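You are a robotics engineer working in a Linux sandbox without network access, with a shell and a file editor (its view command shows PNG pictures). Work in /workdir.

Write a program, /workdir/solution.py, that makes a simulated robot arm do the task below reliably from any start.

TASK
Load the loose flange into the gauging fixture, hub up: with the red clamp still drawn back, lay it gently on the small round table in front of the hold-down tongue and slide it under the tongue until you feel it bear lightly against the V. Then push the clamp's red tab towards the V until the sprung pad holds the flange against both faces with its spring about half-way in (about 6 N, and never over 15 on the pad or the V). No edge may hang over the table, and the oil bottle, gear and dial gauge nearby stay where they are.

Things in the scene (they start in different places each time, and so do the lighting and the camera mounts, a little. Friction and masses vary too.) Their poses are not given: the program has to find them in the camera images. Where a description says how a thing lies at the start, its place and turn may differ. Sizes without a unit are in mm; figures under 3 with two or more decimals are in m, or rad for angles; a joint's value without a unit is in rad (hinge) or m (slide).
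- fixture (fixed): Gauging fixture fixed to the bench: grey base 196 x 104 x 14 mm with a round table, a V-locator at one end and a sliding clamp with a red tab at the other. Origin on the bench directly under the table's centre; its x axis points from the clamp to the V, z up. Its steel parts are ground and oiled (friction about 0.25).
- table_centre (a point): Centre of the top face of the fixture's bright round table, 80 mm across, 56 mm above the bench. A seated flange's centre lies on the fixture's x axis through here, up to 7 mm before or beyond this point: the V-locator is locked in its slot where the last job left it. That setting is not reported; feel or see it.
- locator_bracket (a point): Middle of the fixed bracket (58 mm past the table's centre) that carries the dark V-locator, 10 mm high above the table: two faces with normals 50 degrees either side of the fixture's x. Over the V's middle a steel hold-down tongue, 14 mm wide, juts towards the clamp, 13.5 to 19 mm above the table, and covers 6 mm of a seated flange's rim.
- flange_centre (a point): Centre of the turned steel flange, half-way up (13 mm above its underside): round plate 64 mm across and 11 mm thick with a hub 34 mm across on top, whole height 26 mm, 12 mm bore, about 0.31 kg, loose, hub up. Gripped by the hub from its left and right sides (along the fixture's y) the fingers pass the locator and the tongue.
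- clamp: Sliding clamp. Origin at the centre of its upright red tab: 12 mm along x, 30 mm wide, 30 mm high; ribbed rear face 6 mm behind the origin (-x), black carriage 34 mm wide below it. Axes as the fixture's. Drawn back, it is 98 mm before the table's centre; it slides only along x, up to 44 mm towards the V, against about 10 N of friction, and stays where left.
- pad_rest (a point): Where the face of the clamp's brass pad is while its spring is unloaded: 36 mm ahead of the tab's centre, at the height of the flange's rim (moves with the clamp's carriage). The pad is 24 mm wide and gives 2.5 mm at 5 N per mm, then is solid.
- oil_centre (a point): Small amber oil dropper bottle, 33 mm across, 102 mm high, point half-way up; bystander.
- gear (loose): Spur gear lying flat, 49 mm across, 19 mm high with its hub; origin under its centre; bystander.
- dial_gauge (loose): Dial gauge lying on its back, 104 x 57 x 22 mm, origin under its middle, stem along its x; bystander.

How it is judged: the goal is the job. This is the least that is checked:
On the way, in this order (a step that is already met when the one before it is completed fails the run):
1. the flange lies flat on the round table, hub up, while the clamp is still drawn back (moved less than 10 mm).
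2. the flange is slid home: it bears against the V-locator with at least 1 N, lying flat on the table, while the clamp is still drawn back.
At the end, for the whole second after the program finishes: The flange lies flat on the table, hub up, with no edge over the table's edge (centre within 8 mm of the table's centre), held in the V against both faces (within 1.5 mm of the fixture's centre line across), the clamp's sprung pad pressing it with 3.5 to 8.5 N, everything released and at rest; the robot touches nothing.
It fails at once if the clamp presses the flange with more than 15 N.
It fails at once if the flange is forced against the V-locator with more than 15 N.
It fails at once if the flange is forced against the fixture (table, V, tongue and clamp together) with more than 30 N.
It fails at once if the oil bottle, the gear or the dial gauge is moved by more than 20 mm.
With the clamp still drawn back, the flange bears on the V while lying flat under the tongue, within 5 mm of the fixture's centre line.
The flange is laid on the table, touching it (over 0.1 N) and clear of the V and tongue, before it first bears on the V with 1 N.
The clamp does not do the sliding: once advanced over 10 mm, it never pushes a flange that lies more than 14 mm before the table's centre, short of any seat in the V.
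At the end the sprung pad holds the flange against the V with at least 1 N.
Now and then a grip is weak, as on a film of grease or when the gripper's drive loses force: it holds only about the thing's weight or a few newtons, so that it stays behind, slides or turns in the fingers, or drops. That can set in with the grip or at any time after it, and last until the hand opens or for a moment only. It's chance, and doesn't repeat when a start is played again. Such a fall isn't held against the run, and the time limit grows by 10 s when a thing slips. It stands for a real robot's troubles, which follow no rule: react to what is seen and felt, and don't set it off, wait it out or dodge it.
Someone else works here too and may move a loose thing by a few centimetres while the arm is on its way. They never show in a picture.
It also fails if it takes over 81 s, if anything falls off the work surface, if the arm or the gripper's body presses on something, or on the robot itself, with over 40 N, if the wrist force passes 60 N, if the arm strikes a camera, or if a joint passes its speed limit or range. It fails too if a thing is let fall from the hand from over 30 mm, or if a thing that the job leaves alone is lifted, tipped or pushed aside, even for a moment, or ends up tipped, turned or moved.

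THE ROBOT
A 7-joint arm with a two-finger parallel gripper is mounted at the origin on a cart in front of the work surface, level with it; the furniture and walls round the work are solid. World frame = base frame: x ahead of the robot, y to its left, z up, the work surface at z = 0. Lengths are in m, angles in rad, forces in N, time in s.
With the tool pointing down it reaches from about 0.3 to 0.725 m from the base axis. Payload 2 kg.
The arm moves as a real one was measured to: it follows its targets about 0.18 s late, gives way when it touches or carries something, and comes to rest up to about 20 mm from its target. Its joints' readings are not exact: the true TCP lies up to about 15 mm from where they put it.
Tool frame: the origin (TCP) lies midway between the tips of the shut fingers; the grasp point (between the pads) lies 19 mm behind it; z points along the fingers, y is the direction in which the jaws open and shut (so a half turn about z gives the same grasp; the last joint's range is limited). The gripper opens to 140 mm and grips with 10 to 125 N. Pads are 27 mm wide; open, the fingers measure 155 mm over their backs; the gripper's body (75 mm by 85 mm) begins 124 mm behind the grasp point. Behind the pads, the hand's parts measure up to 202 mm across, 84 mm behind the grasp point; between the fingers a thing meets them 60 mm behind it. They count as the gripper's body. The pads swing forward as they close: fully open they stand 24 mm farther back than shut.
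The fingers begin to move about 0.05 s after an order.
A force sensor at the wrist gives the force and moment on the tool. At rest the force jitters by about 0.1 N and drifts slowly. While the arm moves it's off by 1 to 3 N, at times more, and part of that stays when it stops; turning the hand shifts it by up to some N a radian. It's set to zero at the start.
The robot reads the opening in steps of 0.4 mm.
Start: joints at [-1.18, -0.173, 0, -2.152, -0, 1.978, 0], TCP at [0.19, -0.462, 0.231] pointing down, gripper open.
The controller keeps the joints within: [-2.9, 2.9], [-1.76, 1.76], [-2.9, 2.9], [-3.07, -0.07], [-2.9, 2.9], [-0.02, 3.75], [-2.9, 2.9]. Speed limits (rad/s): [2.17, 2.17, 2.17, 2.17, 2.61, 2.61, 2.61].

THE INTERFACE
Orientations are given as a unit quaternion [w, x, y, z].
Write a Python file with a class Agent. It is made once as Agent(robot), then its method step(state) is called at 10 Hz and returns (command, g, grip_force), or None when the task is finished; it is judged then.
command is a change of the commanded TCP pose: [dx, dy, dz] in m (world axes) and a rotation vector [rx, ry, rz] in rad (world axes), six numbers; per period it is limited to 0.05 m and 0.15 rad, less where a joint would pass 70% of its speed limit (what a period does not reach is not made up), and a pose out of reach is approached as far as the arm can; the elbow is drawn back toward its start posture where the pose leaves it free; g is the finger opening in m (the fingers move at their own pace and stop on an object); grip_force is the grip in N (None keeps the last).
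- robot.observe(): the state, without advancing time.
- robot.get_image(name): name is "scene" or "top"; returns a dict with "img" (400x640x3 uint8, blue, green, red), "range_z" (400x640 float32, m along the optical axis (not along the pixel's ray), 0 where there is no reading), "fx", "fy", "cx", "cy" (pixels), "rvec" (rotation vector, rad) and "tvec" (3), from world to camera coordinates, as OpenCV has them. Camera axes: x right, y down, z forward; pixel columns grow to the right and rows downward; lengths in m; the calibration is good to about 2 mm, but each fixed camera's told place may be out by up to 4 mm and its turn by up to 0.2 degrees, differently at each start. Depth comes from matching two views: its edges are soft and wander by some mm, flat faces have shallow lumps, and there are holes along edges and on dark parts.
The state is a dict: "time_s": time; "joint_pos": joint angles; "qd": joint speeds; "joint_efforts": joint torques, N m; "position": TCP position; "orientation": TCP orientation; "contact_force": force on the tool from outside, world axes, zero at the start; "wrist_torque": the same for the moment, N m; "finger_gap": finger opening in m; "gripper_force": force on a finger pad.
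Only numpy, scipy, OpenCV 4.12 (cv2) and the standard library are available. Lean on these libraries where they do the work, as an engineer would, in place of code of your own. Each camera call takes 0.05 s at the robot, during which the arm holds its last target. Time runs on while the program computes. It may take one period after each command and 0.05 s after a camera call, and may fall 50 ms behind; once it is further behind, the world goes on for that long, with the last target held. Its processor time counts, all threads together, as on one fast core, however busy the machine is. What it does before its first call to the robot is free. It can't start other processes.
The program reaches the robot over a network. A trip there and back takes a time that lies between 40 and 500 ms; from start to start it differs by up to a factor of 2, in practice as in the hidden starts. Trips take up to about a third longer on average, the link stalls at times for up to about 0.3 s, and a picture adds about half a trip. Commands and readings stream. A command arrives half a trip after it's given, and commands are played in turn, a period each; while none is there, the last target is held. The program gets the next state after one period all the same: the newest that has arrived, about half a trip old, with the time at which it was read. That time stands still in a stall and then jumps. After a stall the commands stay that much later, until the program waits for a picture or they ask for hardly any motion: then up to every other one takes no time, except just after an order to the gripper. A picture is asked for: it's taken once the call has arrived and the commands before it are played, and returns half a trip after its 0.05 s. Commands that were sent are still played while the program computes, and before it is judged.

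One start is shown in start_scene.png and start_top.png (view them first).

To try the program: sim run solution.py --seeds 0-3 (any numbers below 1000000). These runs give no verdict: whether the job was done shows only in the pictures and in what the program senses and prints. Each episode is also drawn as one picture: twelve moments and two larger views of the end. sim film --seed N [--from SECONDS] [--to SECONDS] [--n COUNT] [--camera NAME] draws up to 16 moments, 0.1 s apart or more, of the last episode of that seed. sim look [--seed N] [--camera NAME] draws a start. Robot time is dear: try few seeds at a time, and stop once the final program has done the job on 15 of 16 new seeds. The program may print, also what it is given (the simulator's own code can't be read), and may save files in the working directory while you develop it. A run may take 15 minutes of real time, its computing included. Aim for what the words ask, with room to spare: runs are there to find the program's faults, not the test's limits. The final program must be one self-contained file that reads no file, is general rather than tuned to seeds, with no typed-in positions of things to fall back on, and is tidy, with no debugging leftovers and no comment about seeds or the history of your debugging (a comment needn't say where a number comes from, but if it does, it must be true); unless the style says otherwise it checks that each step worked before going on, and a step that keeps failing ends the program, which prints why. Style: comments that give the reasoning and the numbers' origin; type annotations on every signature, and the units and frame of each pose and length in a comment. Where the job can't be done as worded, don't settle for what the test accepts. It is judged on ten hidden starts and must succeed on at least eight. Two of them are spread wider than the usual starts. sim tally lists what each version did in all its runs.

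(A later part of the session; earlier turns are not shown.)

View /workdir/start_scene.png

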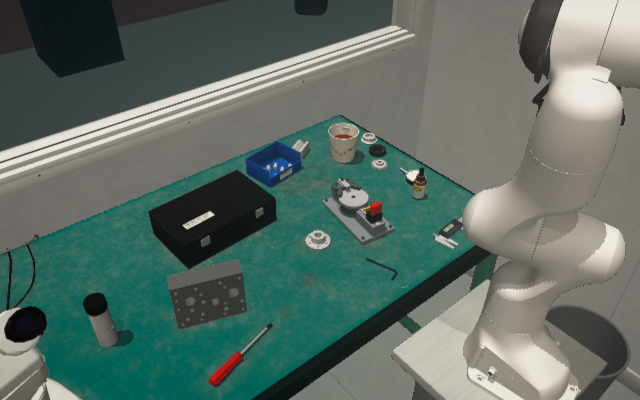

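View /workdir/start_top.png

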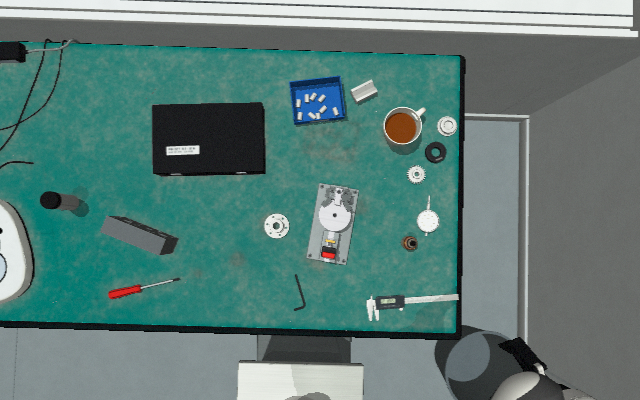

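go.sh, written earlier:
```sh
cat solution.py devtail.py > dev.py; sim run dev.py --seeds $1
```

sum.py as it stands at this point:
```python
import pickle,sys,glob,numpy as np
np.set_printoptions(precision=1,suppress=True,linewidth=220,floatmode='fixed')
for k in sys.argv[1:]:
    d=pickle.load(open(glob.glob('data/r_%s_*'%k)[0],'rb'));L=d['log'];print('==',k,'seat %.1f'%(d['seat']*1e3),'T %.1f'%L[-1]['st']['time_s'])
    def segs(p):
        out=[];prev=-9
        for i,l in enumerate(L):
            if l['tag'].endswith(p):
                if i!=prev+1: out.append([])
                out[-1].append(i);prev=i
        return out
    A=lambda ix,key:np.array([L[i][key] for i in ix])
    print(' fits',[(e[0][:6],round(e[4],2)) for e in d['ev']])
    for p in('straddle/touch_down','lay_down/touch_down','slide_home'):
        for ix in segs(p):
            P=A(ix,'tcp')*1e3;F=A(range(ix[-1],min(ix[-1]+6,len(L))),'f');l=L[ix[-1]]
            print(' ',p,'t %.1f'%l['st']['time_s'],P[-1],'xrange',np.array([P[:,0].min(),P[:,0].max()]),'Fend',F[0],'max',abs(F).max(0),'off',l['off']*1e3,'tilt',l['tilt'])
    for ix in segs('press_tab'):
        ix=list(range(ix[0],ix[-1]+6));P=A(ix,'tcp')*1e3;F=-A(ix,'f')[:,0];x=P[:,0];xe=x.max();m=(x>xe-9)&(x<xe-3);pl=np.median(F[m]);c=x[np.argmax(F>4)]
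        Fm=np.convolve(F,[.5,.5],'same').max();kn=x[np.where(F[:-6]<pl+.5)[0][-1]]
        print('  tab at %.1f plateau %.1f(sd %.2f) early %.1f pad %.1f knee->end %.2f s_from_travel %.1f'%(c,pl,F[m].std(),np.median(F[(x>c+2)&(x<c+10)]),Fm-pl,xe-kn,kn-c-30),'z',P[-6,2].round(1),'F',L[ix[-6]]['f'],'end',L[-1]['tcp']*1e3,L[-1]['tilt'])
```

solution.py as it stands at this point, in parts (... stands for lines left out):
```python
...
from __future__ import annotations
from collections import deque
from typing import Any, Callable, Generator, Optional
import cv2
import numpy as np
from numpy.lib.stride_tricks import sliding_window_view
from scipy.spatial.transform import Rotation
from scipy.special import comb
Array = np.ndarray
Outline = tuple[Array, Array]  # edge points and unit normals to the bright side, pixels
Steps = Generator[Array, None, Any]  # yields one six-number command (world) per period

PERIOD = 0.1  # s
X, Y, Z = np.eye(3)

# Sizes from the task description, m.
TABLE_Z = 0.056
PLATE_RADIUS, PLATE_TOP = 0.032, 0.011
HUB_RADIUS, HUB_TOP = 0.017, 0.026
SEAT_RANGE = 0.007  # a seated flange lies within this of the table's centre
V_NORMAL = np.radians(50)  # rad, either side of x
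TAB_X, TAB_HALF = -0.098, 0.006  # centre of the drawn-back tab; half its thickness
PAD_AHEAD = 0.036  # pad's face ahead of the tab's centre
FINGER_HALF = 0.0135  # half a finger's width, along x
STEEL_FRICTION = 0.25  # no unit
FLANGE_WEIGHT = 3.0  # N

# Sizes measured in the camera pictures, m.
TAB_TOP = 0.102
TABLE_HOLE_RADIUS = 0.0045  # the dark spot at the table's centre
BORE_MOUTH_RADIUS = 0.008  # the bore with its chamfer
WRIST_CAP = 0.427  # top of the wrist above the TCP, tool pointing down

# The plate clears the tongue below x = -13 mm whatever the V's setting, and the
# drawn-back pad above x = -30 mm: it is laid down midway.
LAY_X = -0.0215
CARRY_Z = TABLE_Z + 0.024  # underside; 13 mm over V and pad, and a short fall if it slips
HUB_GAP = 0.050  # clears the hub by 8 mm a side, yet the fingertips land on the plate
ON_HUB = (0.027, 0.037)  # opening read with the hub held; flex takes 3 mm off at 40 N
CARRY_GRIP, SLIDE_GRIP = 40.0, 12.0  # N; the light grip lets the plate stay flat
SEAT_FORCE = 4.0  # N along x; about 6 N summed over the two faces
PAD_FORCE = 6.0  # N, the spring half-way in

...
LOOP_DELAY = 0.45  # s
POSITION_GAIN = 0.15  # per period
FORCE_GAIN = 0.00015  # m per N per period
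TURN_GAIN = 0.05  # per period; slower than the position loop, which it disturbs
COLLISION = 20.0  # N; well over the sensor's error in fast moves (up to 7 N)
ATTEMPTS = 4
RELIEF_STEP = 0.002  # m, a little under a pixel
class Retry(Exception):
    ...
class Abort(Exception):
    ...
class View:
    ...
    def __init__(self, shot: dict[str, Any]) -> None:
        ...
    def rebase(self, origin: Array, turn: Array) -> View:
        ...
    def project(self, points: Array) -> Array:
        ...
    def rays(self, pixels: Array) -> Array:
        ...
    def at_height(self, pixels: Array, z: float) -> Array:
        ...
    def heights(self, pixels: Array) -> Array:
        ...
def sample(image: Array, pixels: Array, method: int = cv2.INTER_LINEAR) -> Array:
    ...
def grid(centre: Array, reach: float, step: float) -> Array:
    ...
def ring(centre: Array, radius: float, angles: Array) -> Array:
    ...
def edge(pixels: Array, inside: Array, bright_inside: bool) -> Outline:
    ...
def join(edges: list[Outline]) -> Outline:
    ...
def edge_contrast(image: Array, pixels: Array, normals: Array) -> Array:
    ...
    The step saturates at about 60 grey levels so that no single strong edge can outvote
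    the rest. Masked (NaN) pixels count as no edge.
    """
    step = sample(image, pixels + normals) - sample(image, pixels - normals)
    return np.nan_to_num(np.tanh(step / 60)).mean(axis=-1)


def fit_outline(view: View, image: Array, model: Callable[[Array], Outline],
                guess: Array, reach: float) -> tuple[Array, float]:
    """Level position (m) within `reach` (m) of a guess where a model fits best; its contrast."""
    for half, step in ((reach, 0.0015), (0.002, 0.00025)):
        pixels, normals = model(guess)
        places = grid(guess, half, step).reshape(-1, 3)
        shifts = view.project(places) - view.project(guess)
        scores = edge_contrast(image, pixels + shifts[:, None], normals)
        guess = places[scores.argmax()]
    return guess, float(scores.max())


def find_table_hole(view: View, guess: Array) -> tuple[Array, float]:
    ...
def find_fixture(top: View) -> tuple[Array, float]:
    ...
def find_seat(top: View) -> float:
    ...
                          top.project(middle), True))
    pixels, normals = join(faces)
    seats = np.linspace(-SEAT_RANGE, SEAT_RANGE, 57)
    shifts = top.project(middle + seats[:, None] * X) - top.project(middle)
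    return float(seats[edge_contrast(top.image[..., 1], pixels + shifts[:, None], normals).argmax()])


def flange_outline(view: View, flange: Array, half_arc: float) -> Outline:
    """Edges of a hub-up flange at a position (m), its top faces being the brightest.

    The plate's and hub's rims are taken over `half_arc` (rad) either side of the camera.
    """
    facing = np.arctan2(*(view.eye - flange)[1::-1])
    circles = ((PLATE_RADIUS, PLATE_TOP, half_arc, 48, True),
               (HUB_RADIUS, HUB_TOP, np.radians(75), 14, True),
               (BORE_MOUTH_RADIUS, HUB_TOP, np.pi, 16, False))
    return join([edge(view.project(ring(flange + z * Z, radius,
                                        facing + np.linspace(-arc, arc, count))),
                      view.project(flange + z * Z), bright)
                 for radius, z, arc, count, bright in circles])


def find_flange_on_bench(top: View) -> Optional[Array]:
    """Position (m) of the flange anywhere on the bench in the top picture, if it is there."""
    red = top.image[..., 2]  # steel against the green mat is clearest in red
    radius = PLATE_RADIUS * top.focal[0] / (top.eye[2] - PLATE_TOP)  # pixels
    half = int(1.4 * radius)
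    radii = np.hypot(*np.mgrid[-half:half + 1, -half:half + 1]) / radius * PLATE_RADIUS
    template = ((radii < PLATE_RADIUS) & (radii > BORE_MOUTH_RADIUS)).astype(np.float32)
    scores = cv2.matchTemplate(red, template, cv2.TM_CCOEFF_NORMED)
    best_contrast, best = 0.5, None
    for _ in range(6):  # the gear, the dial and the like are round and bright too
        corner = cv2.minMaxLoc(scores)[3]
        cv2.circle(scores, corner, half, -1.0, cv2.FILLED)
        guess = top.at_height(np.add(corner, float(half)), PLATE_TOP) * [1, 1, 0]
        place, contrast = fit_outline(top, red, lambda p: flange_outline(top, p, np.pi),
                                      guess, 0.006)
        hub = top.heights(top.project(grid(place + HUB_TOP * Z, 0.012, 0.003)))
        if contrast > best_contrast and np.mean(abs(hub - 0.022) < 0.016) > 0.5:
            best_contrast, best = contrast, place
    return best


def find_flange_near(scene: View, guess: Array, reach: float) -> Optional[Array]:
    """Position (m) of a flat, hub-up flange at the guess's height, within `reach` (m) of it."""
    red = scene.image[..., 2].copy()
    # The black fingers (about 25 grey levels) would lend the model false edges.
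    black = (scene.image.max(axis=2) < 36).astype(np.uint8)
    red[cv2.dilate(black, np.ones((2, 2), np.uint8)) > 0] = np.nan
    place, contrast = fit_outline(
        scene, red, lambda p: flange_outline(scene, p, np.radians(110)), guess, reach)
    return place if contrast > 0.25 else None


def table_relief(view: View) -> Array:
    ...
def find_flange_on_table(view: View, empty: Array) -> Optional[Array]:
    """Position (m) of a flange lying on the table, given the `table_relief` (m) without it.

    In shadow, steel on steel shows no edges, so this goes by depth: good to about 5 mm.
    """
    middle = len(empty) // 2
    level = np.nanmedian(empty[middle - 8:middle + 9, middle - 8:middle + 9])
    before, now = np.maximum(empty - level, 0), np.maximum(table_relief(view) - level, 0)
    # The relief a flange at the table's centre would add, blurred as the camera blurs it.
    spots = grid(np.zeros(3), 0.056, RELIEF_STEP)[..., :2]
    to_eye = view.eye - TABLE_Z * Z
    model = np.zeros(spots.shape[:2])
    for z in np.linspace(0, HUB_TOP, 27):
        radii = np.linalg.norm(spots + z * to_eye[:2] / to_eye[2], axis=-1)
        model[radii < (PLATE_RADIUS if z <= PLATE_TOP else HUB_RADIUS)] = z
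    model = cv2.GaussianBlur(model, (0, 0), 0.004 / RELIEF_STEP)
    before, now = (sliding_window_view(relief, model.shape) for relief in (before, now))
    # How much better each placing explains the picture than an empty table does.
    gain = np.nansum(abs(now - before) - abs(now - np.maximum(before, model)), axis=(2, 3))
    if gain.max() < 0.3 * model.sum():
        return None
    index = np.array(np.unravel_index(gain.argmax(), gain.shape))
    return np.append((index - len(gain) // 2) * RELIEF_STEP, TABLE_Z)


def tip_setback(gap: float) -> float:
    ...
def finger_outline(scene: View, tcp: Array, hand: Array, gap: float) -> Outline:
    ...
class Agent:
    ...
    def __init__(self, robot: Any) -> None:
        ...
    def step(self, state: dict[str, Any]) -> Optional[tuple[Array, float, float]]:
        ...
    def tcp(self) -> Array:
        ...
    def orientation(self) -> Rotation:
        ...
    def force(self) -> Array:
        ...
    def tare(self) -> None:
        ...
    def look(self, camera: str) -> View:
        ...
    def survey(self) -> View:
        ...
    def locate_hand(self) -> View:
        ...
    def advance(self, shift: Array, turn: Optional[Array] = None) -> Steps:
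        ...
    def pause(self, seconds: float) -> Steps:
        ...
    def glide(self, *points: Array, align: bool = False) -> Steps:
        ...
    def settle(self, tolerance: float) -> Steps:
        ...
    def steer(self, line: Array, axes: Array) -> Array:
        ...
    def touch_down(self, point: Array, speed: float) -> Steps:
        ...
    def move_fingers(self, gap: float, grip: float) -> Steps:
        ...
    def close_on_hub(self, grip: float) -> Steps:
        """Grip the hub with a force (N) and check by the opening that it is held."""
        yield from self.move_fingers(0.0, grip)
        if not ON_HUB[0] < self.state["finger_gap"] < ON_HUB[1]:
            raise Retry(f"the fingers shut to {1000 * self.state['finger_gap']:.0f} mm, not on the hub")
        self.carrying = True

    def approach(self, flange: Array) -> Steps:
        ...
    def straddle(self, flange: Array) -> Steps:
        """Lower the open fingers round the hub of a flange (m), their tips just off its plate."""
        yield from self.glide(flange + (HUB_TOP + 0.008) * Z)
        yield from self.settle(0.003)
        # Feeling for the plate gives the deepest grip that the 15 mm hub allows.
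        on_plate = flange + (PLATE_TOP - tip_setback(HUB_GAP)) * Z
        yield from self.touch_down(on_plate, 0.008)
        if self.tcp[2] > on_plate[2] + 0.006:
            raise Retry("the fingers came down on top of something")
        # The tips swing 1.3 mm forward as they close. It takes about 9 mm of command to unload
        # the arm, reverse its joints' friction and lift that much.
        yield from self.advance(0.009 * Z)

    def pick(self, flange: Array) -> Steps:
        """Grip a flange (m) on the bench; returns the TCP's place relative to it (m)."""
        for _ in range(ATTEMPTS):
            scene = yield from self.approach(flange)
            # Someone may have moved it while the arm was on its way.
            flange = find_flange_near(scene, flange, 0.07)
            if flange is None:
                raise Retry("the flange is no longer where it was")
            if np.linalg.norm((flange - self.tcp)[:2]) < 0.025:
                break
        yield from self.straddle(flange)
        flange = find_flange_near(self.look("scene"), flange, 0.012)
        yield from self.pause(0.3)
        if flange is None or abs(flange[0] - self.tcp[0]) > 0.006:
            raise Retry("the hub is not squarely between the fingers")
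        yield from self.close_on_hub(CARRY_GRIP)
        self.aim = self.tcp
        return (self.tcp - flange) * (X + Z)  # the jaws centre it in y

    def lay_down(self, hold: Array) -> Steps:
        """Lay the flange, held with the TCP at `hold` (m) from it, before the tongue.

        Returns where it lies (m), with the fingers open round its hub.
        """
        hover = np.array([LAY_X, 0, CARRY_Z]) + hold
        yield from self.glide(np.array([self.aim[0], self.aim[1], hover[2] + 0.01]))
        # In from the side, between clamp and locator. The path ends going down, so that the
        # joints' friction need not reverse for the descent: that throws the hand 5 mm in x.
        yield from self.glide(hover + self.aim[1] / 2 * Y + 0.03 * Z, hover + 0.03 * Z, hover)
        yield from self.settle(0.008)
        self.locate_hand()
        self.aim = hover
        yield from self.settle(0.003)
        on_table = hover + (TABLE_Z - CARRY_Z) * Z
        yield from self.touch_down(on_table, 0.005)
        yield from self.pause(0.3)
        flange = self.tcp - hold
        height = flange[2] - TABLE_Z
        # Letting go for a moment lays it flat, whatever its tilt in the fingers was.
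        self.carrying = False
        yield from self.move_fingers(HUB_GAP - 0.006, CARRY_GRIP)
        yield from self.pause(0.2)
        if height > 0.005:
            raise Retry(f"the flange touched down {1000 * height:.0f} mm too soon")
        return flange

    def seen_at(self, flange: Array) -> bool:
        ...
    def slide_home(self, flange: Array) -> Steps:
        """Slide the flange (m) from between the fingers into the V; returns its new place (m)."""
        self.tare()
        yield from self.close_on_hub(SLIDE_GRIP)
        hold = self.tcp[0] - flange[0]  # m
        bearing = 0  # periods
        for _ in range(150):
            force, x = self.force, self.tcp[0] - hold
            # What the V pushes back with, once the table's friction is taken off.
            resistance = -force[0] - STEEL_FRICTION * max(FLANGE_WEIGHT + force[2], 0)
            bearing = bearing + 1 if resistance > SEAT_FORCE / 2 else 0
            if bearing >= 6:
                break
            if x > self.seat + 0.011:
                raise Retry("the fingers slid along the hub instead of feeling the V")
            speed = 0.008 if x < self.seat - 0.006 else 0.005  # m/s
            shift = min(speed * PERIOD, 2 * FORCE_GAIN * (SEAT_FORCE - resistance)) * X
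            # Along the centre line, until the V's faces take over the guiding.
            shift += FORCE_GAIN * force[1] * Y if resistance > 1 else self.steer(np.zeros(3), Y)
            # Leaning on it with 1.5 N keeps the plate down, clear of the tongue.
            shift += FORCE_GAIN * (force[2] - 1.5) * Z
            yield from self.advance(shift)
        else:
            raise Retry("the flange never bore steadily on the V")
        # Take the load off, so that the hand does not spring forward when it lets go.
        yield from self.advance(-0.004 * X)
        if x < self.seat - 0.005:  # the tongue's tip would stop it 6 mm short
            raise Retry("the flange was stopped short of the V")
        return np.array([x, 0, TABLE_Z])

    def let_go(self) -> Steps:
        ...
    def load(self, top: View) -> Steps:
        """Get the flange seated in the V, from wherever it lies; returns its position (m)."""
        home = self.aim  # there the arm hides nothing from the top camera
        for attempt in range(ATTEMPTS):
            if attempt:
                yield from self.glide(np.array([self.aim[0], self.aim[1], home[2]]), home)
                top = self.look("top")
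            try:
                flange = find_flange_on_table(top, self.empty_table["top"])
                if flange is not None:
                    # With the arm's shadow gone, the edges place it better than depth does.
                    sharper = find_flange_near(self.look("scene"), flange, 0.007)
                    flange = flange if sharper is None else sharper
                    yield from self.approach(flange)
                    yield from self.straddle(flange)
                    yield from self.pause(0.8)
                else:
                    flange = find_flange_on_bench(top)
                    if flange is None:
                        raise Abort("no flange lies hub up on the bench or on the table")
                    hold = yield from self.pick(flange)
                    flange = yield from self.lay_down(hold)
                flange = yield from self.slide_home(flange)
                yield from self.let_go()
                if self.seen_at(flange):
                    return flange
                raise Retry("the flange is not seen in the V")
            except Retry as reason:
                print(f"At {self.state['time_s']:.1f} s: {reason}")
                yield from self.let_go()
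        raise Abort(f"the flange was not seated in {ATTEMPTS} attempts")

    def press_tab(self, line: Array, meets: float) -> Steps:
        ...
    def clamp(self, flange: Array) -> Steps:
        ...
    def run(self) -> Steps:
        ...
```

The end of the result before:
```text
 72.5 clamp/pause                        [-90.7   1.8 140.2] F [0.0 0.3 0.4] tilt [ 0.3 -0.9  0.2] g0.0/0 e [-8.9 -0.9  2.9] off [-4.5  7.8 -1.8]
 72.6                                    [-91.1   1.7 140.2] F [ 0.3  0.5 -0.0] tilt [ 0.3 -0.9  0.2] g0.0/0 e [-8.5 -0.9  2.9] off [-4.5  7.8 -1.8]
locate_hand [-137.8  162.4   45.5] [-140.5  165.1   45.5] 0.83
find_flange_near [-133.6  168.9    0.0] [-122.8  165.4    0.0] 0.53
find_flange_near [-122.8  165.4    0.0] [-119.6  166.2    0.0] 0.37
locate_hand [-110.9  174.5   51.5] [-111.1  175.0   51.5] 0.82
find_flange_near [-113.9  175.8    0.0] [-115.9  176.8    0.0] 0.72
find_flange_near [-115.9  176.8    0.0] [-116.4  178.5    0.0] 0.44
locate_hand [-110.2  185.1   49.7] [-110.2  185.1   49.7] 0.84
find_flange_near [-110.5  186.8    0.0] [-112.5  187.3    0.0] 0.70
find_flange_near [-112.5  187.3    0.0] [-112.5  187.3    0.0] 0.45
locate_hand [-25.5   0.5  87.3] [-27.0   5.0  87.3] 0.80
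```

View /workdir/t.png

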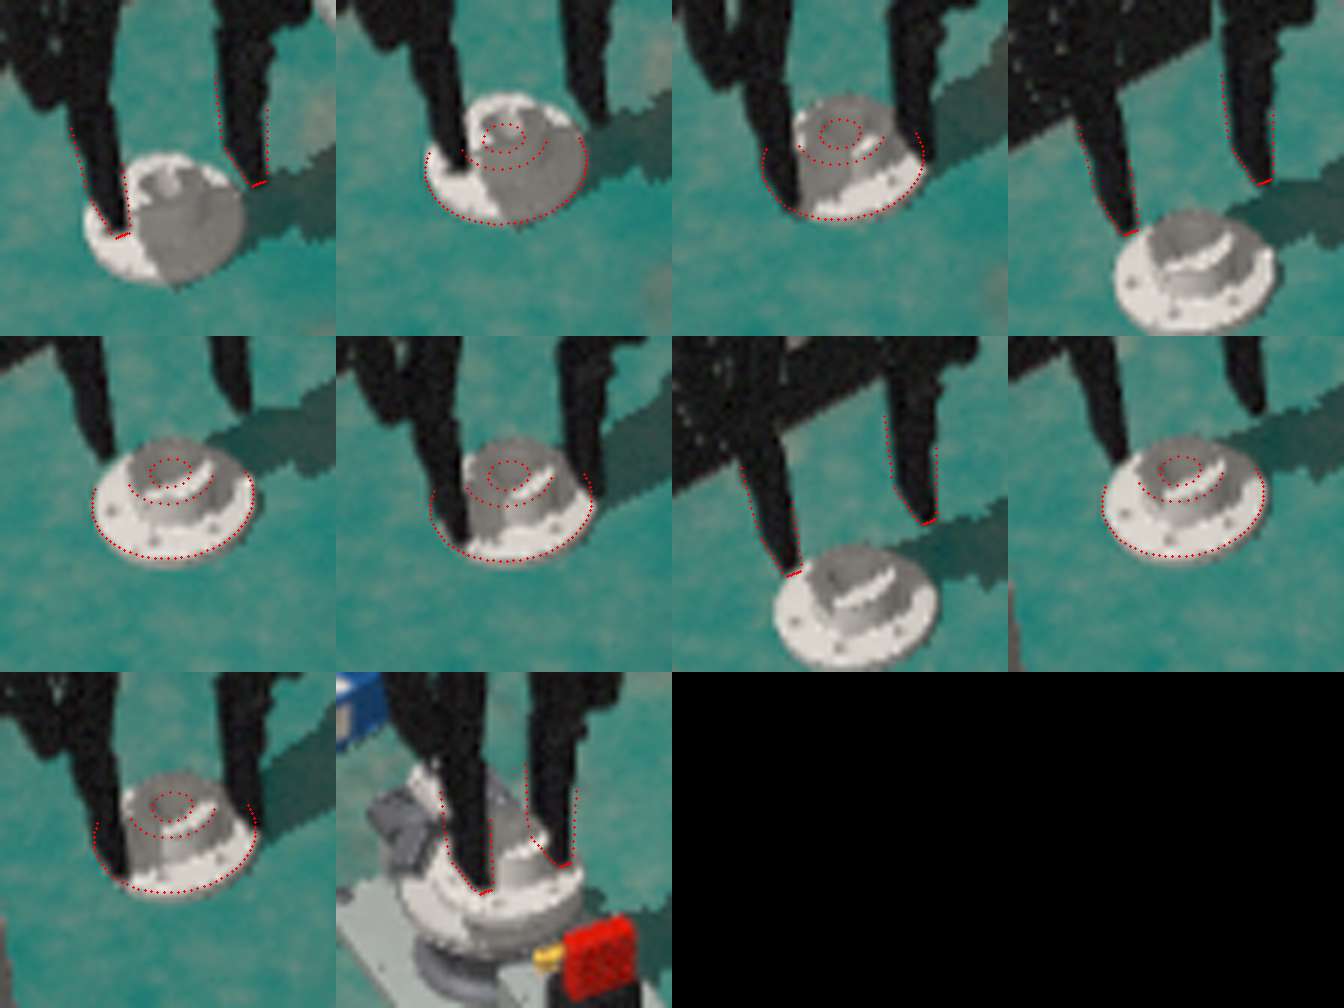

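```bash
cd /workdir; python3 - <<'E'
s=open('solution.py').read()
def rep(a,b):
    global s
    assert a in s,a
    s=s.replace(a,b)
a=s.index('def flange_outline');b=s.index('def find_flange_on_bench')
s=s[:a]+'''def flange_outline(view: View, flange: Array) -> Outline:
    """Edges of a hub-up flange at a position (m).

    In the light its top faces outshine its sides and bore. In shadow it is an even grey,
    and only its silhouette against the darker mat remains.
    """
    # Radius and height (m); middle of the arc from the camera's side and its half (degrees);
    # number of points; whether the inside is the brighter.
    arcs = [(PLATE_RADIUS, PLATE_TOP, 0, 90, 24, True),
            (PLATE_RADIUS, PLATE_TOP, 180, 90, 36, True),
            (HUB_RADIUS, HUB_TOP, 0, 75, 10, True),
            (BORE_MOUTH_RADIUS, HUB_TOP, 0, 180, 12, False)]
    if flange[2] < TABLE_Z / 2:
        arcs.append((PLATE_RADIUS, 0.0, 0, 90, 36, True))
    facing = np.arctan2(*(view.eye - flange)[1::-1])
    edges = []
    for radius, z, middle, half, count, bright in arcs:
        angles = facing + np.radians(middle + np.linspace(-half, half, count))
        centre = flange + z * Z
        edges.append(edge(view.project(ring(centre, radius, angles)), view.project(centre), bright))
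    return join(edges)


'''+s[b:]
rep('''fit_outline(top, red, lambda p: flange_outline(top, p, np.pi),
                                      guess, 0.006)''','''fit_outline(top, red, lambda p: flange_outline(top, p), guess, 0.006)''')
rep('''fit_outline(
        scene, red, lambda p: flange_outline(scene, p, np.radians(110)), guess, reach)''','''fit_outline(scene, red, lambda p: flange_outline(scene, p), guess, reach)''')
rep('''        model[radii < (PLATE_RADIUS if z <= PLATE_TOP else HUB_RADIUS)] = z
''','''        outer = PLATE_RADIUS if z <= PLATE_TOP else HUB_RADIUS
        model[(radii > BORE_RADIUS) & (radii < outer)] = z
''')
rep("HUB_RADIUS, HUB_TOP = 0.017, 0.026\n","HUB_RADIUS, HUB_TOP = 0.017, 0.026\nBORE_RADIUS = 0.006\n")
open('solution.py','w').write(s)
E
cat > off5.py <<'E'
import pickle,glob,sys,cv2,numpy as np
src=open('solution.py').read().replace("    if gain.max() <","    print('[gain %.2f]'%(gain.max()/model.sum()),end='')\n    if gain.max() <").replace("    return place if contrast","    G.append((place,contrast))\n    return place if contrast").replace("        if contrast > best_contrast and","        print('(%.2f %.2f)'%(contrast,np.mean(abs(hub - 0.022) < 0.016)),end='')\n        if contrast > best_contrast and")
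G=[];exec(src)
np.set_printoptions(precision=1,suppress=True,linewidth=200)
ims=[]
for k in sys.argv[1:]:
    d=pickle.load(open(glob.glob('data/r_%s_*'%k)[0],'rb'));print('==',k,'seat',round(d['seat']*1e3,1))
    V=[View(p).rebase(d['origins'][n],d['turn']) for n,p,st in d['pics']]
    print(find_flange_on_bench(V[0]))
    for n,i,g,p,sc,px in d['ev']:
        if n=='find_flange_near' and g[2]==0:
            find_flange_near(V[i],g,.07);p2,c=G[-1];print('  ',p*1e3,(p2-p)*1e3,'%.2f -> %.2f'%(sc,c))
            px=flange_outline(V[i],p2)[0];im=d['pics'][i][1]['img'];x,y=px.mean(0).astype(int)-20
            c=cv2.resize(im[y:y+40,x:x+40],None,fx=6,fy=6,interpolation=cv2.INTER_CUBIC)
            for q in px[::2]: cv2.circle(c,tuple(((q-[x,y]+.5)*6).astype(int)),1,(0,0,255),-1)
            ims.append(c)
    for n,e in(('top',0),('scene',1)):
        for v,(m,p,st) in zip(V,d['pics']):
            if m==n and st['time_s']>1:
                r=find_flange_on_table(v,table_relief(V[e]));print(n,'%.0f'%st['time_s'],None if r is None else r[:2]*1e3,end=' ')
                if r is not None and n=='scene': find_flange_near(v,r,.007);print('col',G[-1][0][:2]*1e3,round(G[-1][1],2),end='')
        print()
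while len(ims)%6: ims.append(ims[0]*0)
cv2.imwrite('t.png',np.vstack([np.hstack(ims[i:i+6]) for i in range(0,len(ims),6)]))
E
python3 off5.py 8 9 10 11 12
```

View /workdir/t.png

```text
== 8 seat 2.8
(0.96 0.95)(0.45 1.00)(0.35 0.99)(0.35 0.94)(0.28 0.94)(0.16 0.11)[-0.1  0.2  0. ]
   [-143.6  203.6    0. ] [ 2.3 -1.   0. ] 0.62 -> 0.51
   [-143.6  204.1    0. ] [ 2.8 -1.8  0. ] 0.40 -> 0.33
[gain -0.53]top 5 None [gain 0.93]top 14 [-24. -24.] [gain 0.41]top 34 [8. 0.] [gain 0.44]top 34 [ 8. -2.] 
[gain -0.39]scene 5 None [gain -0.39]scene 9 None [gain 0.84]scene 14 [-6.  2.] col [-0.5  1.5] 0.22[gain 0.75]scene 20 [-10.   6.] col [-17.5  14.5] 0.31[gain 0.60]scene 29 [0. 4.] col [2.8 0.2] 0.36[gain 0.68]scene 31 [-2.  4.] col [3.  0.2] 0.33[gain 0.68]scene 34 [2. 4.] col [ 3.3 -0. ] 0.68
== 9 seat 2.8
(0.96 0.95)(0.45 1.00)(0.35 0.99)(0.35 0.94)(0.28 0.94)(0.16 0.11)[-0.1  0.2  0. ]
   [-144.6  204.1    0. ] [ 3.5 -1.5  0. ] 0.55 -> 0.47
   [-143.6  203.9    0. ] [ 2.3 -1.3  0. ] 0.38 -> 0.31
[gain -0.49]top 4 None [gain 0.92]top 14 [-24. -24.] [gain 0.76]top 52 [-24. -24.] 
[gain -0.38]scene 5 None [gain -0.44]scene 9 None [gain 0.86]scene 14 [-10.   2.] col [-2.8  4.5] 0.23[gain 0.65]scene 26 [0. 4.] col [2.  0.8] 0.33[gain 0.66]scene 51 [-2.  6.] col [3.5 0.5] 0.66[gain 0.69]scene 52 [0. 4.] col [3.5 0.5] 0.67
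== 10 seat -5.8
(0.97 0.98)(0.47 1.00)(0.36 0.86)(0.12 0.16)(0.34 0.99)(0.40 0.00)[-0.1  0.4  0. ]
   [-131.4  388.8    0. ] [ 1.5 -1.5  0. ] 0.64 -> 0.58
   [-134.2  390.6    0. ] [ 4.5 -2.2  0. ] 0.47 -> 0.44
   [-135.9  391.3    0. ] [ 5.8 -3.3  0. ] 0.26 -> 0.18
[gain -0.40]top 5 None [gain -0.37]top 7 None [gain 0.97]top 16 [-24. -24.] [gain 0.34]top 30 [-2.  0.] [gain 0.39]top 31 [-4.  0.] 
[gain -0.25]scene 5 None [gain -0.25]scene 7 None [gain -0.21]scene 12 None [gain 0.85]scene 17 [-12.   6.] col [-21.2   9.2] 0.11[gain 0.57]scene 30 [-4.  8.] col [-5.8 -0.5] 0.62
== 11 seat -5.0
(0.93 0.85)(0.45 1.00)(0.33 1.00)(0.36 0.81)(0.42 0.00)(0.11 0.00)[-0.   0.3  0. ]
   [-24.5 294.2   0. ] [ 5.7 -5.8  0. ] 0.51 -> 0.44
   [-24.  295.5   0. ] [ 4.  -5.5  0. ] 0.29 -> 0.19
[gain -0.45]top 5 None [gain 0.95]top 13 [-24. -24.] [gain 0.34]top 42 [0. 0.] 
[gain -0.34]scene 5 None [gain -0.26]scene 9 None [gain 0.82]scene 14 [-10.   2.] col [-7.5  5.8] 0.15[gain 0.69]scene 25 [-2.  4.] col [-4.5  1. ] 0.29[gain 0.68]scene 41 [-2.  6.] col [-5.5  1.2] 0.65[gain 0.64]scene 42 [-4.  8.] col [-5.5  1.5] 0.65
== 12 seat -1.7
(0.97 0.91)(0.41 1.00)(0.38 0.79)(0.38 0.90)(0.41 0.00)(0.28 0.86)[-0.1  0.2  0. ]
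   [-122.8  165.4    0. ] [ 7.  -2.3  0. ] 0.53 -> 0.53
   [-119.6  166.2    0. ] [ 3.3 -1.   0. ] 0.37 -> 0.29
   [-115.9  176.8    0. ] [ 2.5 -0.3  0. ] 0.72 -> 0.64
   [-116.4  178.5    0. ] [ 2.5 -1.5  0. ] 0.44 -> 0.37
   [-112.5  187.3    0. ] [ 2.3 -1.   0. ] 0.70 -> 0.62
   [-112.5  187.3    0. ] [ 1.8 -0.8  0. ] 0.45 -> 0.35
[gain -0.43]top 5 None [gain -0.46]top 15 None [gain -0.43]top 20 None [gain -0.48]top 32 None [gain -0.47]top 37 None [gain 0.94]top 45 [-24.  12.] [gain 0.75]top 73 [-24. -24.] 
[gain 0.08]scene 5 None [gain -0.16]scene 9 None [gain -0.39]scene 20 None [gain -0.46]scene 26 None [gain -0.36]scene 37 None [gain -0.35]scene 41 None [gain 0.79]scene 46 [-14.  -2.] col [-7.2 -5. ] 0.35[gain 0.64]scene 58 [2. 0.] col [-1.5  1.2] 0.57[gain 0.54]scene 73 [ 0. -2.] col [1. 2.] 0.56[gain 0.64]scene 73 [2. 0.] col [0.  1.8] 0.52
```

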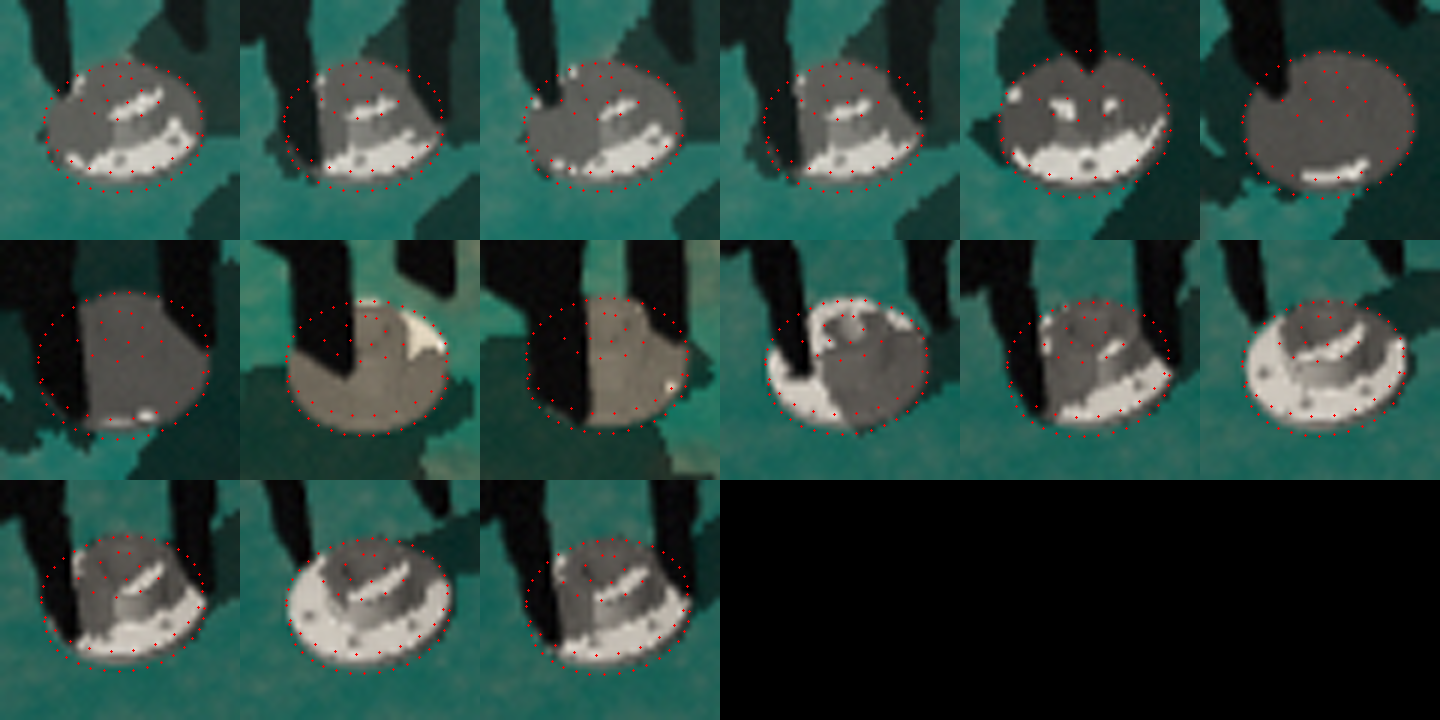

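```bash
cd /workdir; python3 - <<'E'
s=open('solution.py').read()
def rep(a,b):
    global s
    assert a in s,a
    s=s.replace(a,b)
rep('''    red = scene.image[..., 2].copy()
    # The black fingers (about 25 grey levels) would lend the model false edges.
    black = (scene.image.max(axis=2) < 36).astype(np.uint8)
''','''    _, green, red = cv2.split(scene.image)
    # The black fingers (about 25 grey levels) would lend the model false edges. The mat
    # can be as dark in shadow, but stays green.
    black = ((green < 40) & (green - red < 10)).astype(np.uint8)
''')
rep("arcs.append((PLATE_RADIUS, 0.0, 0, 90, 36, True))","arcs.append((PLATE_RADIUS, 0.003, 0, 90, 36, True))  # the lowest 3 mm do not show")
rep("return place if contrast > 0.25 else None","return place if contrast > 0.2 else None")
rep("gain.max() < 0.3 * model.sum():","gain.max() < 0.2 * model.sum():  # under 0.1 when empty, over 0.3 when loaded")
rep("best_contrast, best = 0.5, None","best_contrast, best = 0.6, None  # the flange scores over 0.9, other things under 0.5")
rep('''        yield from self.move_fingers(0.0, grip)
''','''        # Gradually: snapping shut knocks the flange, and the fingertips on its plate.
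        for self.gap in np.arange(self.gap - 0.005, ON_HUB[0], -0.005):
            yield from self.pause(PERIOD)
        yield from self.move_fingers(0.0, grip)
''')
rep("        # Gradually: snapping","        self.grip = grip\n        # Gradually: snapping")
rep('''        for self.gap in np.arange(self.gap - 0.005, ON_HUB[0], -0.005):
''','''        while self.gap > 2 * HUB_RADIUS:
            self.gap -= 0.005
''')
rep("about 9 mm of command","about 10 mm of command");rep("self.advance(0.009 * Z)","self.advance(0.010 * Z)")
rep('''# The plate clears the tongue below x = -13 mm whatever the V's setting, and the
# drawn-back pad above x = -30 mm: it is laid down midway.
LAY_X = -0.0215
''','')
rep("PAD_AHEAD =","TONGUE_COVER = 0.006  # of a seated flange's rim\nPAD_AHEAD =")
rep('''        hover = np.array([LAY_X, 0, CARRY_Z]) + hold
''','''        # Midway between where the plate would touch the drawn-back pad and the tongue.
        x = (TAB_X + PAD_AHEAD + PLATE_RADIUS + self.seat - TONGUE_COVER) / 2
        hover = np.array([x, 0, CARRY_Z]) + hold
''')
rep('''home[2]]), home)
''','''home[2]]), home)
                yield from self.pause(0.3)
''')
rep('''        # Take the load off, so that the hand does not spring forward when it lets go.
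        yield from self.advance(-0.004 * X)
''','''        # Take the load off, so that the hand does not spring forward when it lets go.
        yield from self.advance(-0.007 * X)
''')
open('solution.py','w').write(s)
E
cat >> off5.py <<'E'
for k in sys.argv[1:]:
    d=pickle.load(open(glob.glob('data/r_%s_*'%k)[0],'rb'));V=[View(p).rebase(d['origins'][n],d['turn']) for n,p,st in d['pics']]
    ev=[e for e in d['ev'] if e[0]=='find_flange_near'][:2];G.clear()
    for i in [1]+[e[1] for e in ev]: find_flange_near(V[i],ev[0][2],.07)
    print('CMP',k,ev[0][2][:2]*1e3,[(g[0][:2]*1e3,round(g[1],2)) for g in G])
E
python3 off5.py 7 8 9 10 11 12 | grep -E "CMP|->"; sh go.sh 2-5
```

```text
   [-143.6  203.6    0. ] [ 1.8 -0.8  0. ] 0.62 -> 0.57
   [-143.6  203.9    0. ] [ 1.3 -0.8  0. ] 0.41 -> 0.37
   [-143.2  205.3    0. ] [ 1.3 -0.8  0. ] 0.64 -> 0.60
   [-143.5  204.1    0. ] [0.8 0.8 0. ] 0.41 -> 0.38
   [-144.2  206.6    0. ] [ 2. -1.  0.] 0.62 -> 0.60
   [-144.   204.3    0. ] [0.8 0.8 0. ] 0.39 -> 0.34
   [-144.   206.3    0. ] [ 1.5 -1.   0. ] 0.62 -> 0.59
   [-144.   204.3    0. ] [1.5 1.8 0. ] 0.38 -> 0.35
   [-143.6  203.6    0. ] [ 1.8 -0.8  0. ] 0.62 -> 0.57
   [-143.6  204.1    0. ] [ 1.8 -1.3  0. ] 0.40 -> 0.37
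   [-144.6  204.1    0. ] [ 2.8 -1.3  0. ] 0.55 -> 0.53
   [-143.6  203.9    0. ] [ 1.8 -1.   0. ] 0.38 -> 0.35
   [-131.4  388.8    0. ] [ 0.8 -0.5  0. ] 0.64 -> 0.64
   [-134.2  390.6    0. ] [ 3.3 -2.   0. ] 0.47 -> 0.51
   [-135.9  391.3    0. ] [ 3.8 -3.5  0. ] 0.26 -> 0.24
   [-24.5 294.2   0. ] [ 3.7 -3.8  0. ] 0.51 -> 0.48
   [-24.  295.5   0. ] [ 3.  -4.5  0. ] 0.29 -> 0.23
   [-122.8  165.4    0. ] [ 5.5 -2.3  0. ] 0.53 -> 0.58
   [-119.6  166.2    0. ] [ 2.8 -1.   0. ] 0.37 -> 0.34
   [-115.9  176.8    0. ] [1.8 0.  0. ] 0.72 -> 0.71
   [-116.4  178.5    0. ] [ 1.8 -0.8  0. ] 0.44 -> 0.41
   [-112.5  187.3    0. ] [ 1.3 -0.8  0. ] 0.70 -> 0.69
   [-112.5  187.3    0. ] [ 1.3 -0.3  0. ] 0.45 -> 0.41
CMP 7 [-141.4  203.6] [(array([-140.6,  202.1]), 0.86), (array([-141.9,  202.9]), 0.57), (array([-142.4,  203.1]), 0.37)]
CMP 8 [-141.4  203.6] [(array([-140.6,  202.1]), 0.86), (array([-141.9,  202.9]), 0.57), (array([-141.9,  202.9]), 0.37)]
CMP 9 [-141.4  203.6] [(array([-140.6,  202.1]), 0.86), (array([-141.9,  202.9]), 0.53), (array([-141.9,  202.9]), 0.35)]
CMP 10 [-115.4  364.1] [(array([-117.4,  365.3]), 0.91), (array([-130.7,  388.3]), 0.64), (array([-130.7,  388.6]), 0.51)]
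CMP 11 [-18.8 290.5] [(array([-19.3, 288.5]), 0.91), (array([-20.8, 290.5]), 0.48), (array([-21. , 290.7]), 0.23)]
CMP 12 [-133.6  168.9] [(array([-134.1,  168.4]), 0.88), (array([-117.3,  163.2]), 0.58), (array([-116.6,  165.7]), 0.34)]
seed 2: ran (59.72 s, 0.69 s of it while the program computed)
  peaks (forces smoothed over 0.04 s; joint_speed as a share of its limit): {'wrist_N': 15.62, 'joint_speed': 0.4}; upsets: ['flange was moved 19 mm at 2.6 s']
  printed:
    At 11.2 s: the flange slipped out of the fingers
    Flange seated and clamped after 57.6 s.
    data/r_16_1776.pkl seat -1.7
seed 3: ran (47.13 s, 0.28 s of it while the program computed)
  peaks (forces smoothed over 0.04 s; joint_speed as a share of its limit): {'wrist_N': 15.57, 'joint_speed': 0.36}; upsets: ['flange was moved 25 mm at 2.5 s']
  printed:
    Flange seated and clamped after 44.9 s.
    data/r_14_1782.pkl seat -5.8
seed 4: ran (45.32 s, 0.34 s of it while the program computed)
  peaks (forces smoothed over 0.04 s; joint_speed as a share of its limit): {'wrist_N': 16.09, 'joint_speed': 0.38}
  printed:
    Flange seated and clamped after 42.9 s.
    data/r_15_1779.pkl seat 0.7
seed 5: ran (44.54 s, 0.43 s of it while the program computed)
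  peaks (forces smoothed over 0.04 s; joint_speed as a share of its limit): {'wrist_N': 15.62, 'joint_speed': 0.4}
  printed:
    Flange seated and clamped after 42.3 s.
    data/r_13_1781.pkl seat -7.0
seed 2 drawn, picture: /workdir/pics/film_18_2.png
seed 3 drawn, picture: /workdir/pics/film_18_3.png
seed 4 drawn, picture: /workdir/pics/film_18_4.png
seed 5 drawn, picture: /workdir/pics/film_18_5.png
4 run
```

```bash
cd /workdir; python3 sum.py 13 14 15 16; cat > lift.py <<'E'
import pickle,glob,sys,numpy as np
np.set_printoptions(precision=2,suppress=True,linewidth=200)
for k in sys.argv[1:]:
  d=pickle.load(open(glob.glob('data/r_%s_*'%k)[0],'rb'));L=d['log']
  for i in range(1,len(L)):
    if L[i]['tag'].startswith('lay_down') and L[i-1]['tag'].startswith('pick'):
      print('--',k)
      for l in L[i-9:i+11]: print('%.2f'%l['st']['time_s'],l['tag'][-14:],(l['tcp']*1e3).round(1),l['f'].round(1),round(l['st']['finger_gap']*1e3,1),round(l['st']['gripper_force'],1),l['st']['wrist_torque'].round(2))
E
python3 lift.py 16 15; sim tally | tail -2
```

```text
== 13 seat -7.0 T 42.3
 fits [('locate', 0.85), ('find_f', 0.63), ('find_f', 0.38), ('locate', 0.84)]
  straddle/touch_down t 9.4 [-227.3  288.0    6.3] xrange [-227.3 -225.2] Fend [-0.1 -0.2  0.4] max [0.9 0.7 3.6] off [-5.8  0.0 -4.7] tilt [-0.0  0.2  0.0]
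  lay_down/touch_down t 19.4 [-16.7   0.9  68.1] xrange [-19.3 -16.4] Fend [0.1 0.1 1.9] max [0.3 0.2 3.2] off [-4.0  4.8 -3.4] tilt [ 0.4  0.1 -0.3]
  slide_home t 24.6 [-3.6 -1.0 68.5] xrange [-14.8  -3.6] Fend [-4.3 -0.5  2.4] max [4.5 0.6 2.4] off [-4.0  4.8 -3.4] tilt [ 0.1 -0.3  0.1]
  tab at -115.4 plateau 10.0(sd 0.15) early 9.8 pad 5.6 knee->end 1.70 s_from_travel -5.0 z 82.5 F [-15.3   0.0  -0.3] end [-95.2   0.0 139.6] [ 0.1 -1.1 -0.0]
== 14 seat -5.8 T 44.9
 fits [('locate', 0.58), ('find_f', 0.64), ('locate', 0.56), ('find_f', 0.51), ('find_f', 0.28), ('locate', 0.65)]
  straddle/touch_down t 11.7 [-130.5  388.5    8.7] xrange [-130.6 -129.0] Fend [-0.2 -0.4  0.2] max [1.2 0.9 2.8] off [-8.0  0.0 -3.0] tilt [-0.1 -0.1 -0.1]
  lay_down/touch_down t 22.4 [-17.1  -0.2  69.2] xrange [-18.6 -16.2] Fend [-0.4  0.4  1.5] max [0.5 0.6 2.9] off [-3.5  3.5 -2.8] tilt [0.4 0.2 0.5]
  slide_home t 27.3 [-2.9 -0.4 69.7] xrange [-14.3  -2.9] Fend [-4.3 -0.2  2.7] max [4.8 0.7 2.7] off [-3.5  3.5 -2.8] tilt [-0.1 -0.4  0.1]
  tab at -117.7 plateau 10.2(sd 0.14) early 10.2 pad 5.8 knee->end 1.88 s_from_travel -4.3 z 82.7 F [-15.6  -0.9  -0.7] end [-97.2  -4.1 139.9] [-0.6 -1.1 -0.5]
== 15 seat 0.7 T 42.9
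 fits [('locate', 0.68), ('find_f', 0.6), ('find_f', 0.34), ('locate', 0.72)]
  straddle/touch_down t 9.4 [-268.3  291.7    6.9] xrange [-268.6 -266.1] Fend [-0.3  0.2  0.1] max [0.9 0.5 2.9] off [-11.2   0.5  -3.4] tilt [-0.1  0.2  0.0]
  lay_down/touch_down t 20.4 [-13.5  -0.1  67.7] xrange [-17.0 -13.5] Fend [-0.4  0.5  2.0] max [0.8 0.5 2.8] off [-9.7  6.8 -3.9] tilt [0.1 0.1 0.1]
  slide_home t 25.8 [ 4.1 -0.0 68.4] xrange [-10.4   4.1] Fend [-4.0 -0.0  2.3] max [4.3 0.5 2.6] off [-9.7  6.8 -3.9] tilt [0.1 0.0 0.4]
  tab at -116.9 plateau 9.9(sd 0.12) early 10.0 pad 5.9 knee->end 1.95 s_from_travel 3.3 z 82.7 F [-15.3  -0.7   0.2] end [-87.8  -1.4 138.8] [ 0.0 -1.0 -0.1]
== 16 seat -1.7 T 57.6
 fits [('locate', 0.83), ('find_f', 0.6), ('find_f', 0.44), ('locate', 0.85), ('find_f', 0.72), ('find_f', 0.46), ('locate', 0.79)]
  straddle/touch_down t 8.9 [-117.3  163.4    9.1] xrange [-117.4 -115.0] Fend [ 0.4 -0.1 -0.3] max [0.5 0.5 3.0] off [-1.8  2.5 -2.5] tilt [-0.3  0.1 -0.1]
  straddle/touch_down t 25.2 [-114.9  168.1    9.8] xrange [-115.1 -112.1] Fend [ 0.0  0.5 -0.2] max [0.9 0.5 2.5] off [-3.5  3.3 -1.5] tilt [-0.3 -0.1 -0.0]
  lay_down/touch_down t 35.2 [-17.1   0.7  69.4] xrange [-17.6 -14.3] Fend [-0.5 -0.1  1.6] max [0.7 0.5 2.9] off [-5.3  7.8 -1.8] tilt [ 0.3  0.2 -0.2]
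  slide_home t 41.3 [ 2.5  0.6 70.1] xrange [-14.6   2.5] Fend [-4.0 -0.1  2.3] max [4.5 0.4 2.3] off [-5.3  7.8 -1.8] tilt [ 0.2  0.1 -0.0]
  tab at -120.0 plateau 10.3(sd 0.21) early 10.4 pad 5.6 knee->end 1.79 s_from_travel 3.1 z 83.1 F [-15.8   0.7   0.2] end [-91.6   1.6 140.3] [ 0.2 -0.8  0.2]
-- 16
9.65 e_on_hub/pause [-117.2  163.5    8.9] [ 0.  -0.3  0.3] 49.9 0.1 [-0.04 -0.03 -0.  ]
9.75 e_on_hub/pause [-117.2  163.6    8.9] [ 0.  -0.2  0.6] 49.9 0.1 [-0.05 -0.05 -0.02]
9.85 e_on_hub/pause [-116.8  163.2    9.3] [ 0.5 -0.6  1.5] 45.6 0.6 [-0.2   0.    0.01]
9.95 e_on_hub/pause [-116.1  163.    10.1] [-0.3 -1.8  1.8] 40.6 1.4 [-0.69  0.16  0.01]
10.05 _fingers/pause [-115.4  162.8   10.9] [-1.3 -0.6  1.3] 35.5 1.9 [ 0.15  0.42 -0.01]
10.15 _fingers/pause [-114.6  163.5   12.3] [-0.3  0.3 -2.3] 31.2 27.4 [ 0.37 -0.09 -0.07]
10.25 _fingers/pause [-114.8  163.8   12.4] [ 0.3 -1.2  1.8] 30.4 39.4 [-0.44 -0.03 -0.01]
10.35 _fingers/pause [-114.8  163.8   12.3] [ 0.2 -0.5  1.5] 30.4 39.1 [-0.22 -0.02  0.  ]
10.45 _fingers/pause [-114.8  163.8   12.3] [ 0.3 -0.6  1.6] 30.4 39.1 [-0.26 -0.07  0.01]
10.55 lay_down/glide [-114.8  163.7   12.3] [ 0.2 -0.5  1.8] 30.4 39.1 [-0.23 -0.06  0.02]
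10.65 lay_down/glide [-114.8  163.8   12.3] [ 0.3 -0.6  1.9] 30.4 39.1 [-0.22 -0.08  0.02]
10.75 lay_down/glide [-114.8  163.8   12.3] [ 0.4 -0.4  1.5] 30.4 39.1 [-0.21 -0.09 -0.01]
10.85 lay_down/glide [-114.7  163.8   12.4] [ 0.5 -0.6 -0.3] 30.4 39.1 [-0.19 -0.14  0.01]
10.95 lay_down/glide [-114.1  163.9   13.4] [ 0.4 -0.8 -2.9] 30.4 39.2 [-0.17 -0.03  0.01]
11.05 lay_down/glide [-113.3  164.6   17.2] [ 0.   0.  -3.5] 30.0 39.2 [-0.09 -0.04 -0.  ]
11.15 lay_down/glide [-112.8  164.9   27. ] [-0.5 -0.9 -1. ] 27.7 37.4 [-0.65  0.16 -0.01]
11.25 _fingers/pause [-110.9  165.3   44.9] [-0.5 -0.4 -0.7] 0.4 0.0 [-0.04 -0.04 -0.01]
11.34 _fingers/pause [-109.1  166.5   64.2] [-0.1  0.  -0.1] 0.0 0.0 [-0.03 -0.06  0.  ]
11.45 _fingers/pause [-108.5  167.3   84.4] [0.1 0.  1.4] 7.8 0.0 [-0.03 -0.02 -0.01]
11.55 _fingers/pause [-108.8  167.5   96. ] [-0.2 -0.1  1.7] 32.8 0.0 [-0.04 -0.   -0.01]
-- 16
25.96 e_on_hub/pause [-114.7  168.2    9.6] [-0.1  0.3  0.1] 49.9 0.1 [-0.07 -0.02 -0.01]
26.06 e_on_hub/pause [-114.7  168.2    9.6] [0.  0.4 0.2] 49.9 0.1 [-0.05 -0.02  0.  ]
26.16 e_on_hub/pause [-114.1  168.1   10.4] [-1.1 -1.2  1.4] 45.6 0.7 [-0.32  0.24 -0.01]
26.26 e_on_hub/pause [-113.1  168.2   11.9] [-0.1  0.1  0.4] 40.6 0.0 [-0.05 -0.04 -0.  ]
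26.36 _fingers/pause [-113.1  168.3   12. ] [-1.7 -1.5  3.9] 35.5 2.7 [-0.56  0.43 -0.03]
26.46 _fingers/pause [-112.6  169.2   12.9] [ 0.6  1.4 -1.6] 31.2 29.2 [ 0.45 -0.15 -0.06]
26.56 _fingers/pause [-112.9  169.6   12.9] [-0.1  0.3  0.3] 30.4 42.0 [ 0.07 -0.   -0.03]
26.66 _fingers/pause [-112.8  169.7   13. ] [-0.1 -0.   0.2] 30.4 42.0 [-0.04 -0.06 -0.  ]
26.76 _fingers/pause [-112.9  169.7   12.9] [-0.  -0.1  0. ] 30.4 41.9 [-0.07 -0.05  0.  ]
26.86 lay_down/glide [-112.9  169.7   12.9] [-0.3 -0.2  0.2] 30.4 41.9 [-0.05 -0.05 -0.01]
26.96 lay_down/glide [-112.9  169.7   12.9] [-0.3 -0.1  0.1] 30.4 41.9 [-0.02 -0.05 -0.01]
27.06 lay_down/glide [-112.9  169.7   12.9] [-0.2 -0.1  0.2] 30.4 41.9 [-0.05 -0.06 -0.02]
27.16 lay_down/glide [-112.9  169.7   12.9] [-0.   0.  -0.1] 30.4 41.9 [-0.01 -0.09 -0.  ]
27.26 lay_down/glide [-112.7  169.7   13.2] [-0.4 -0.1 -3.6] 30.4 41.3 [-0.02 -0.04  0.  ]
27.36 lay_down/glide [-111.7  169.9   16.2] [-0.6  0.6 -5.1] 30.4 41.3 [-0.03 -0.06 -0.01]
27.46 lay_down/glide [-111.2  169.7   25.5] [-0.4 -0.1 -5.3] 30.4 41.3 [-0.05 -0.01 -0.01]
27.55 lay_down/glide [-110.2  169.9   40. ] [-0.3 -0.1 -4.2] 30.4 41.3 [-0.06 -0.04 -0.01]
27.66 lay_down/glide [-108.8  170.4   60.6] [-0.1 -0.  -2.9] 30.4 41.4 [-0.06 -0.04 -0.01]
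27.76 lay_down/glide [-108.1  170.7   78.3] [-0.2  0.8 -1.8] 30.4 41.4 [-0.06 -0.06 -0.01]
27.86 lay_down/glide [-108.2  170.8   90.7] [-0.5  0.5 -1.7] 30.4 41.4 [-0.02 -0.01 -0.02]
-- 15
10.18 e_on_hub/pause [-268.1  291.8    6.9] [-0.4  0.   0.4] 49.9 0.3 [-0.11 -0.02  0.03]
10.28 e_on_hub/pause [-268.1  291.9    6.9] [-0.4 -0.   0.4] 49.9 0.3 [-0.09 -0.02  0.02]
10.38 e_on_hub/pause [-268.2  291.8    6.8] [-0.4  0.1  0.4] 49.9 0.3 [-0.1  -0.04  0.03]
10.48 e_on_hub/pause [-266.4  291.7    8.7] [-0.1 -0.1  0.5] 44.9 0.0 [-0.1  -0.1   0.01]
10.58 _fingers/pause [-266.3  291.8    8.9] [0.1 0.3 0.3] 40.2 0.2 [-0.12 -0.14  0.03]
10.69 _fingers/pause [-265.7  292.9   10.3] [-0.2  0.2  0.3] 35.1 0.0 [-0.06 -0.16  0.05]
10.78 _fingers/pause [-265.6  293.6   10.7] [ 0.2 -0.2 -1.1] 31.2 34.2 [-0.31 -0.28  0.04]
10.88 _fingers/pause [-265.6  293.6   10.7] [-1.   0.   1.6] 30.8 39.9 [-0.12  0.08  0.02]
10.99 _fingers/pause [-265.6  293.6   10.7] [-1.   0.1  1.9] 30.8 40.0 [-0.13  0.09  0.02]
11.08 lay_down/glide [-265.7  293.5   10.7] [-1.   0.1  2.1] 30.8 40.0 [-0.13  0.1   0.01]
11.18 lay_down/glide [-265.6  293.6   10.7] [-0.9  0.   2.1] 30.8 40.0 [-0.12  0.11  0.02]
11.28 lay_down/glide [-265.6  293.6   10.7] [-1.1 -0.   2.3] 30.8 40.0 [-0.11  0.13  0.01]
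11.38 lay_down/glide [-265.6  293.6   10.7] [-1.1  0.2  1.8] 30.8 40.0 [-0.08  0.08  0.01]
11.47 lay_down/glide [-265.6  293.6   10.8] [-0.3  0.7 -2.4] 30.8 39.6 [ 0.03 -0.19  0.03]
11.58 lay_down/glide [-265.5  293.6   11.3] [-0.2  0.4 -5.3] 30.8 39.6 [-0.04 -0.19  0.02]
11.68 lay_down/glide [-266.1  292.5   15.8] [-0.1 -0.  -5.9] 30.8 39.6 [-0.08 -0.09  0.02]
11.78 lay_down/glide [-265.9  291.8   26.3] [-0.1  0.3 -5.9] 30.8 39.7 [-0.07 -0.09  0.03]
11.88 lay_down/glide [-264.3  292.3   44.8] [-1.1 -0.1 -3.7] 30.8 39.7 [-0.03 -0.15  0.02]
11.98 lay_down/glide [-262.7  293.    63.5] [ 0.7  0.4 -3. ] 30.8 39.7 [-0.02 -0.17  0.02]
12.08 lay_down/glide [-261.8  293.3   79.3] [ 0.6  0.3 -2.9] 30.8 39.7 [-0.03 -0.16  0.03]
version 8, dev.py: 4 runs, on seeds 2-5; peak wrist force 16 N, highest fall 0 mm, largest shift of a thing to be left alone 0 mm
The program as it stands hasn't run.
```

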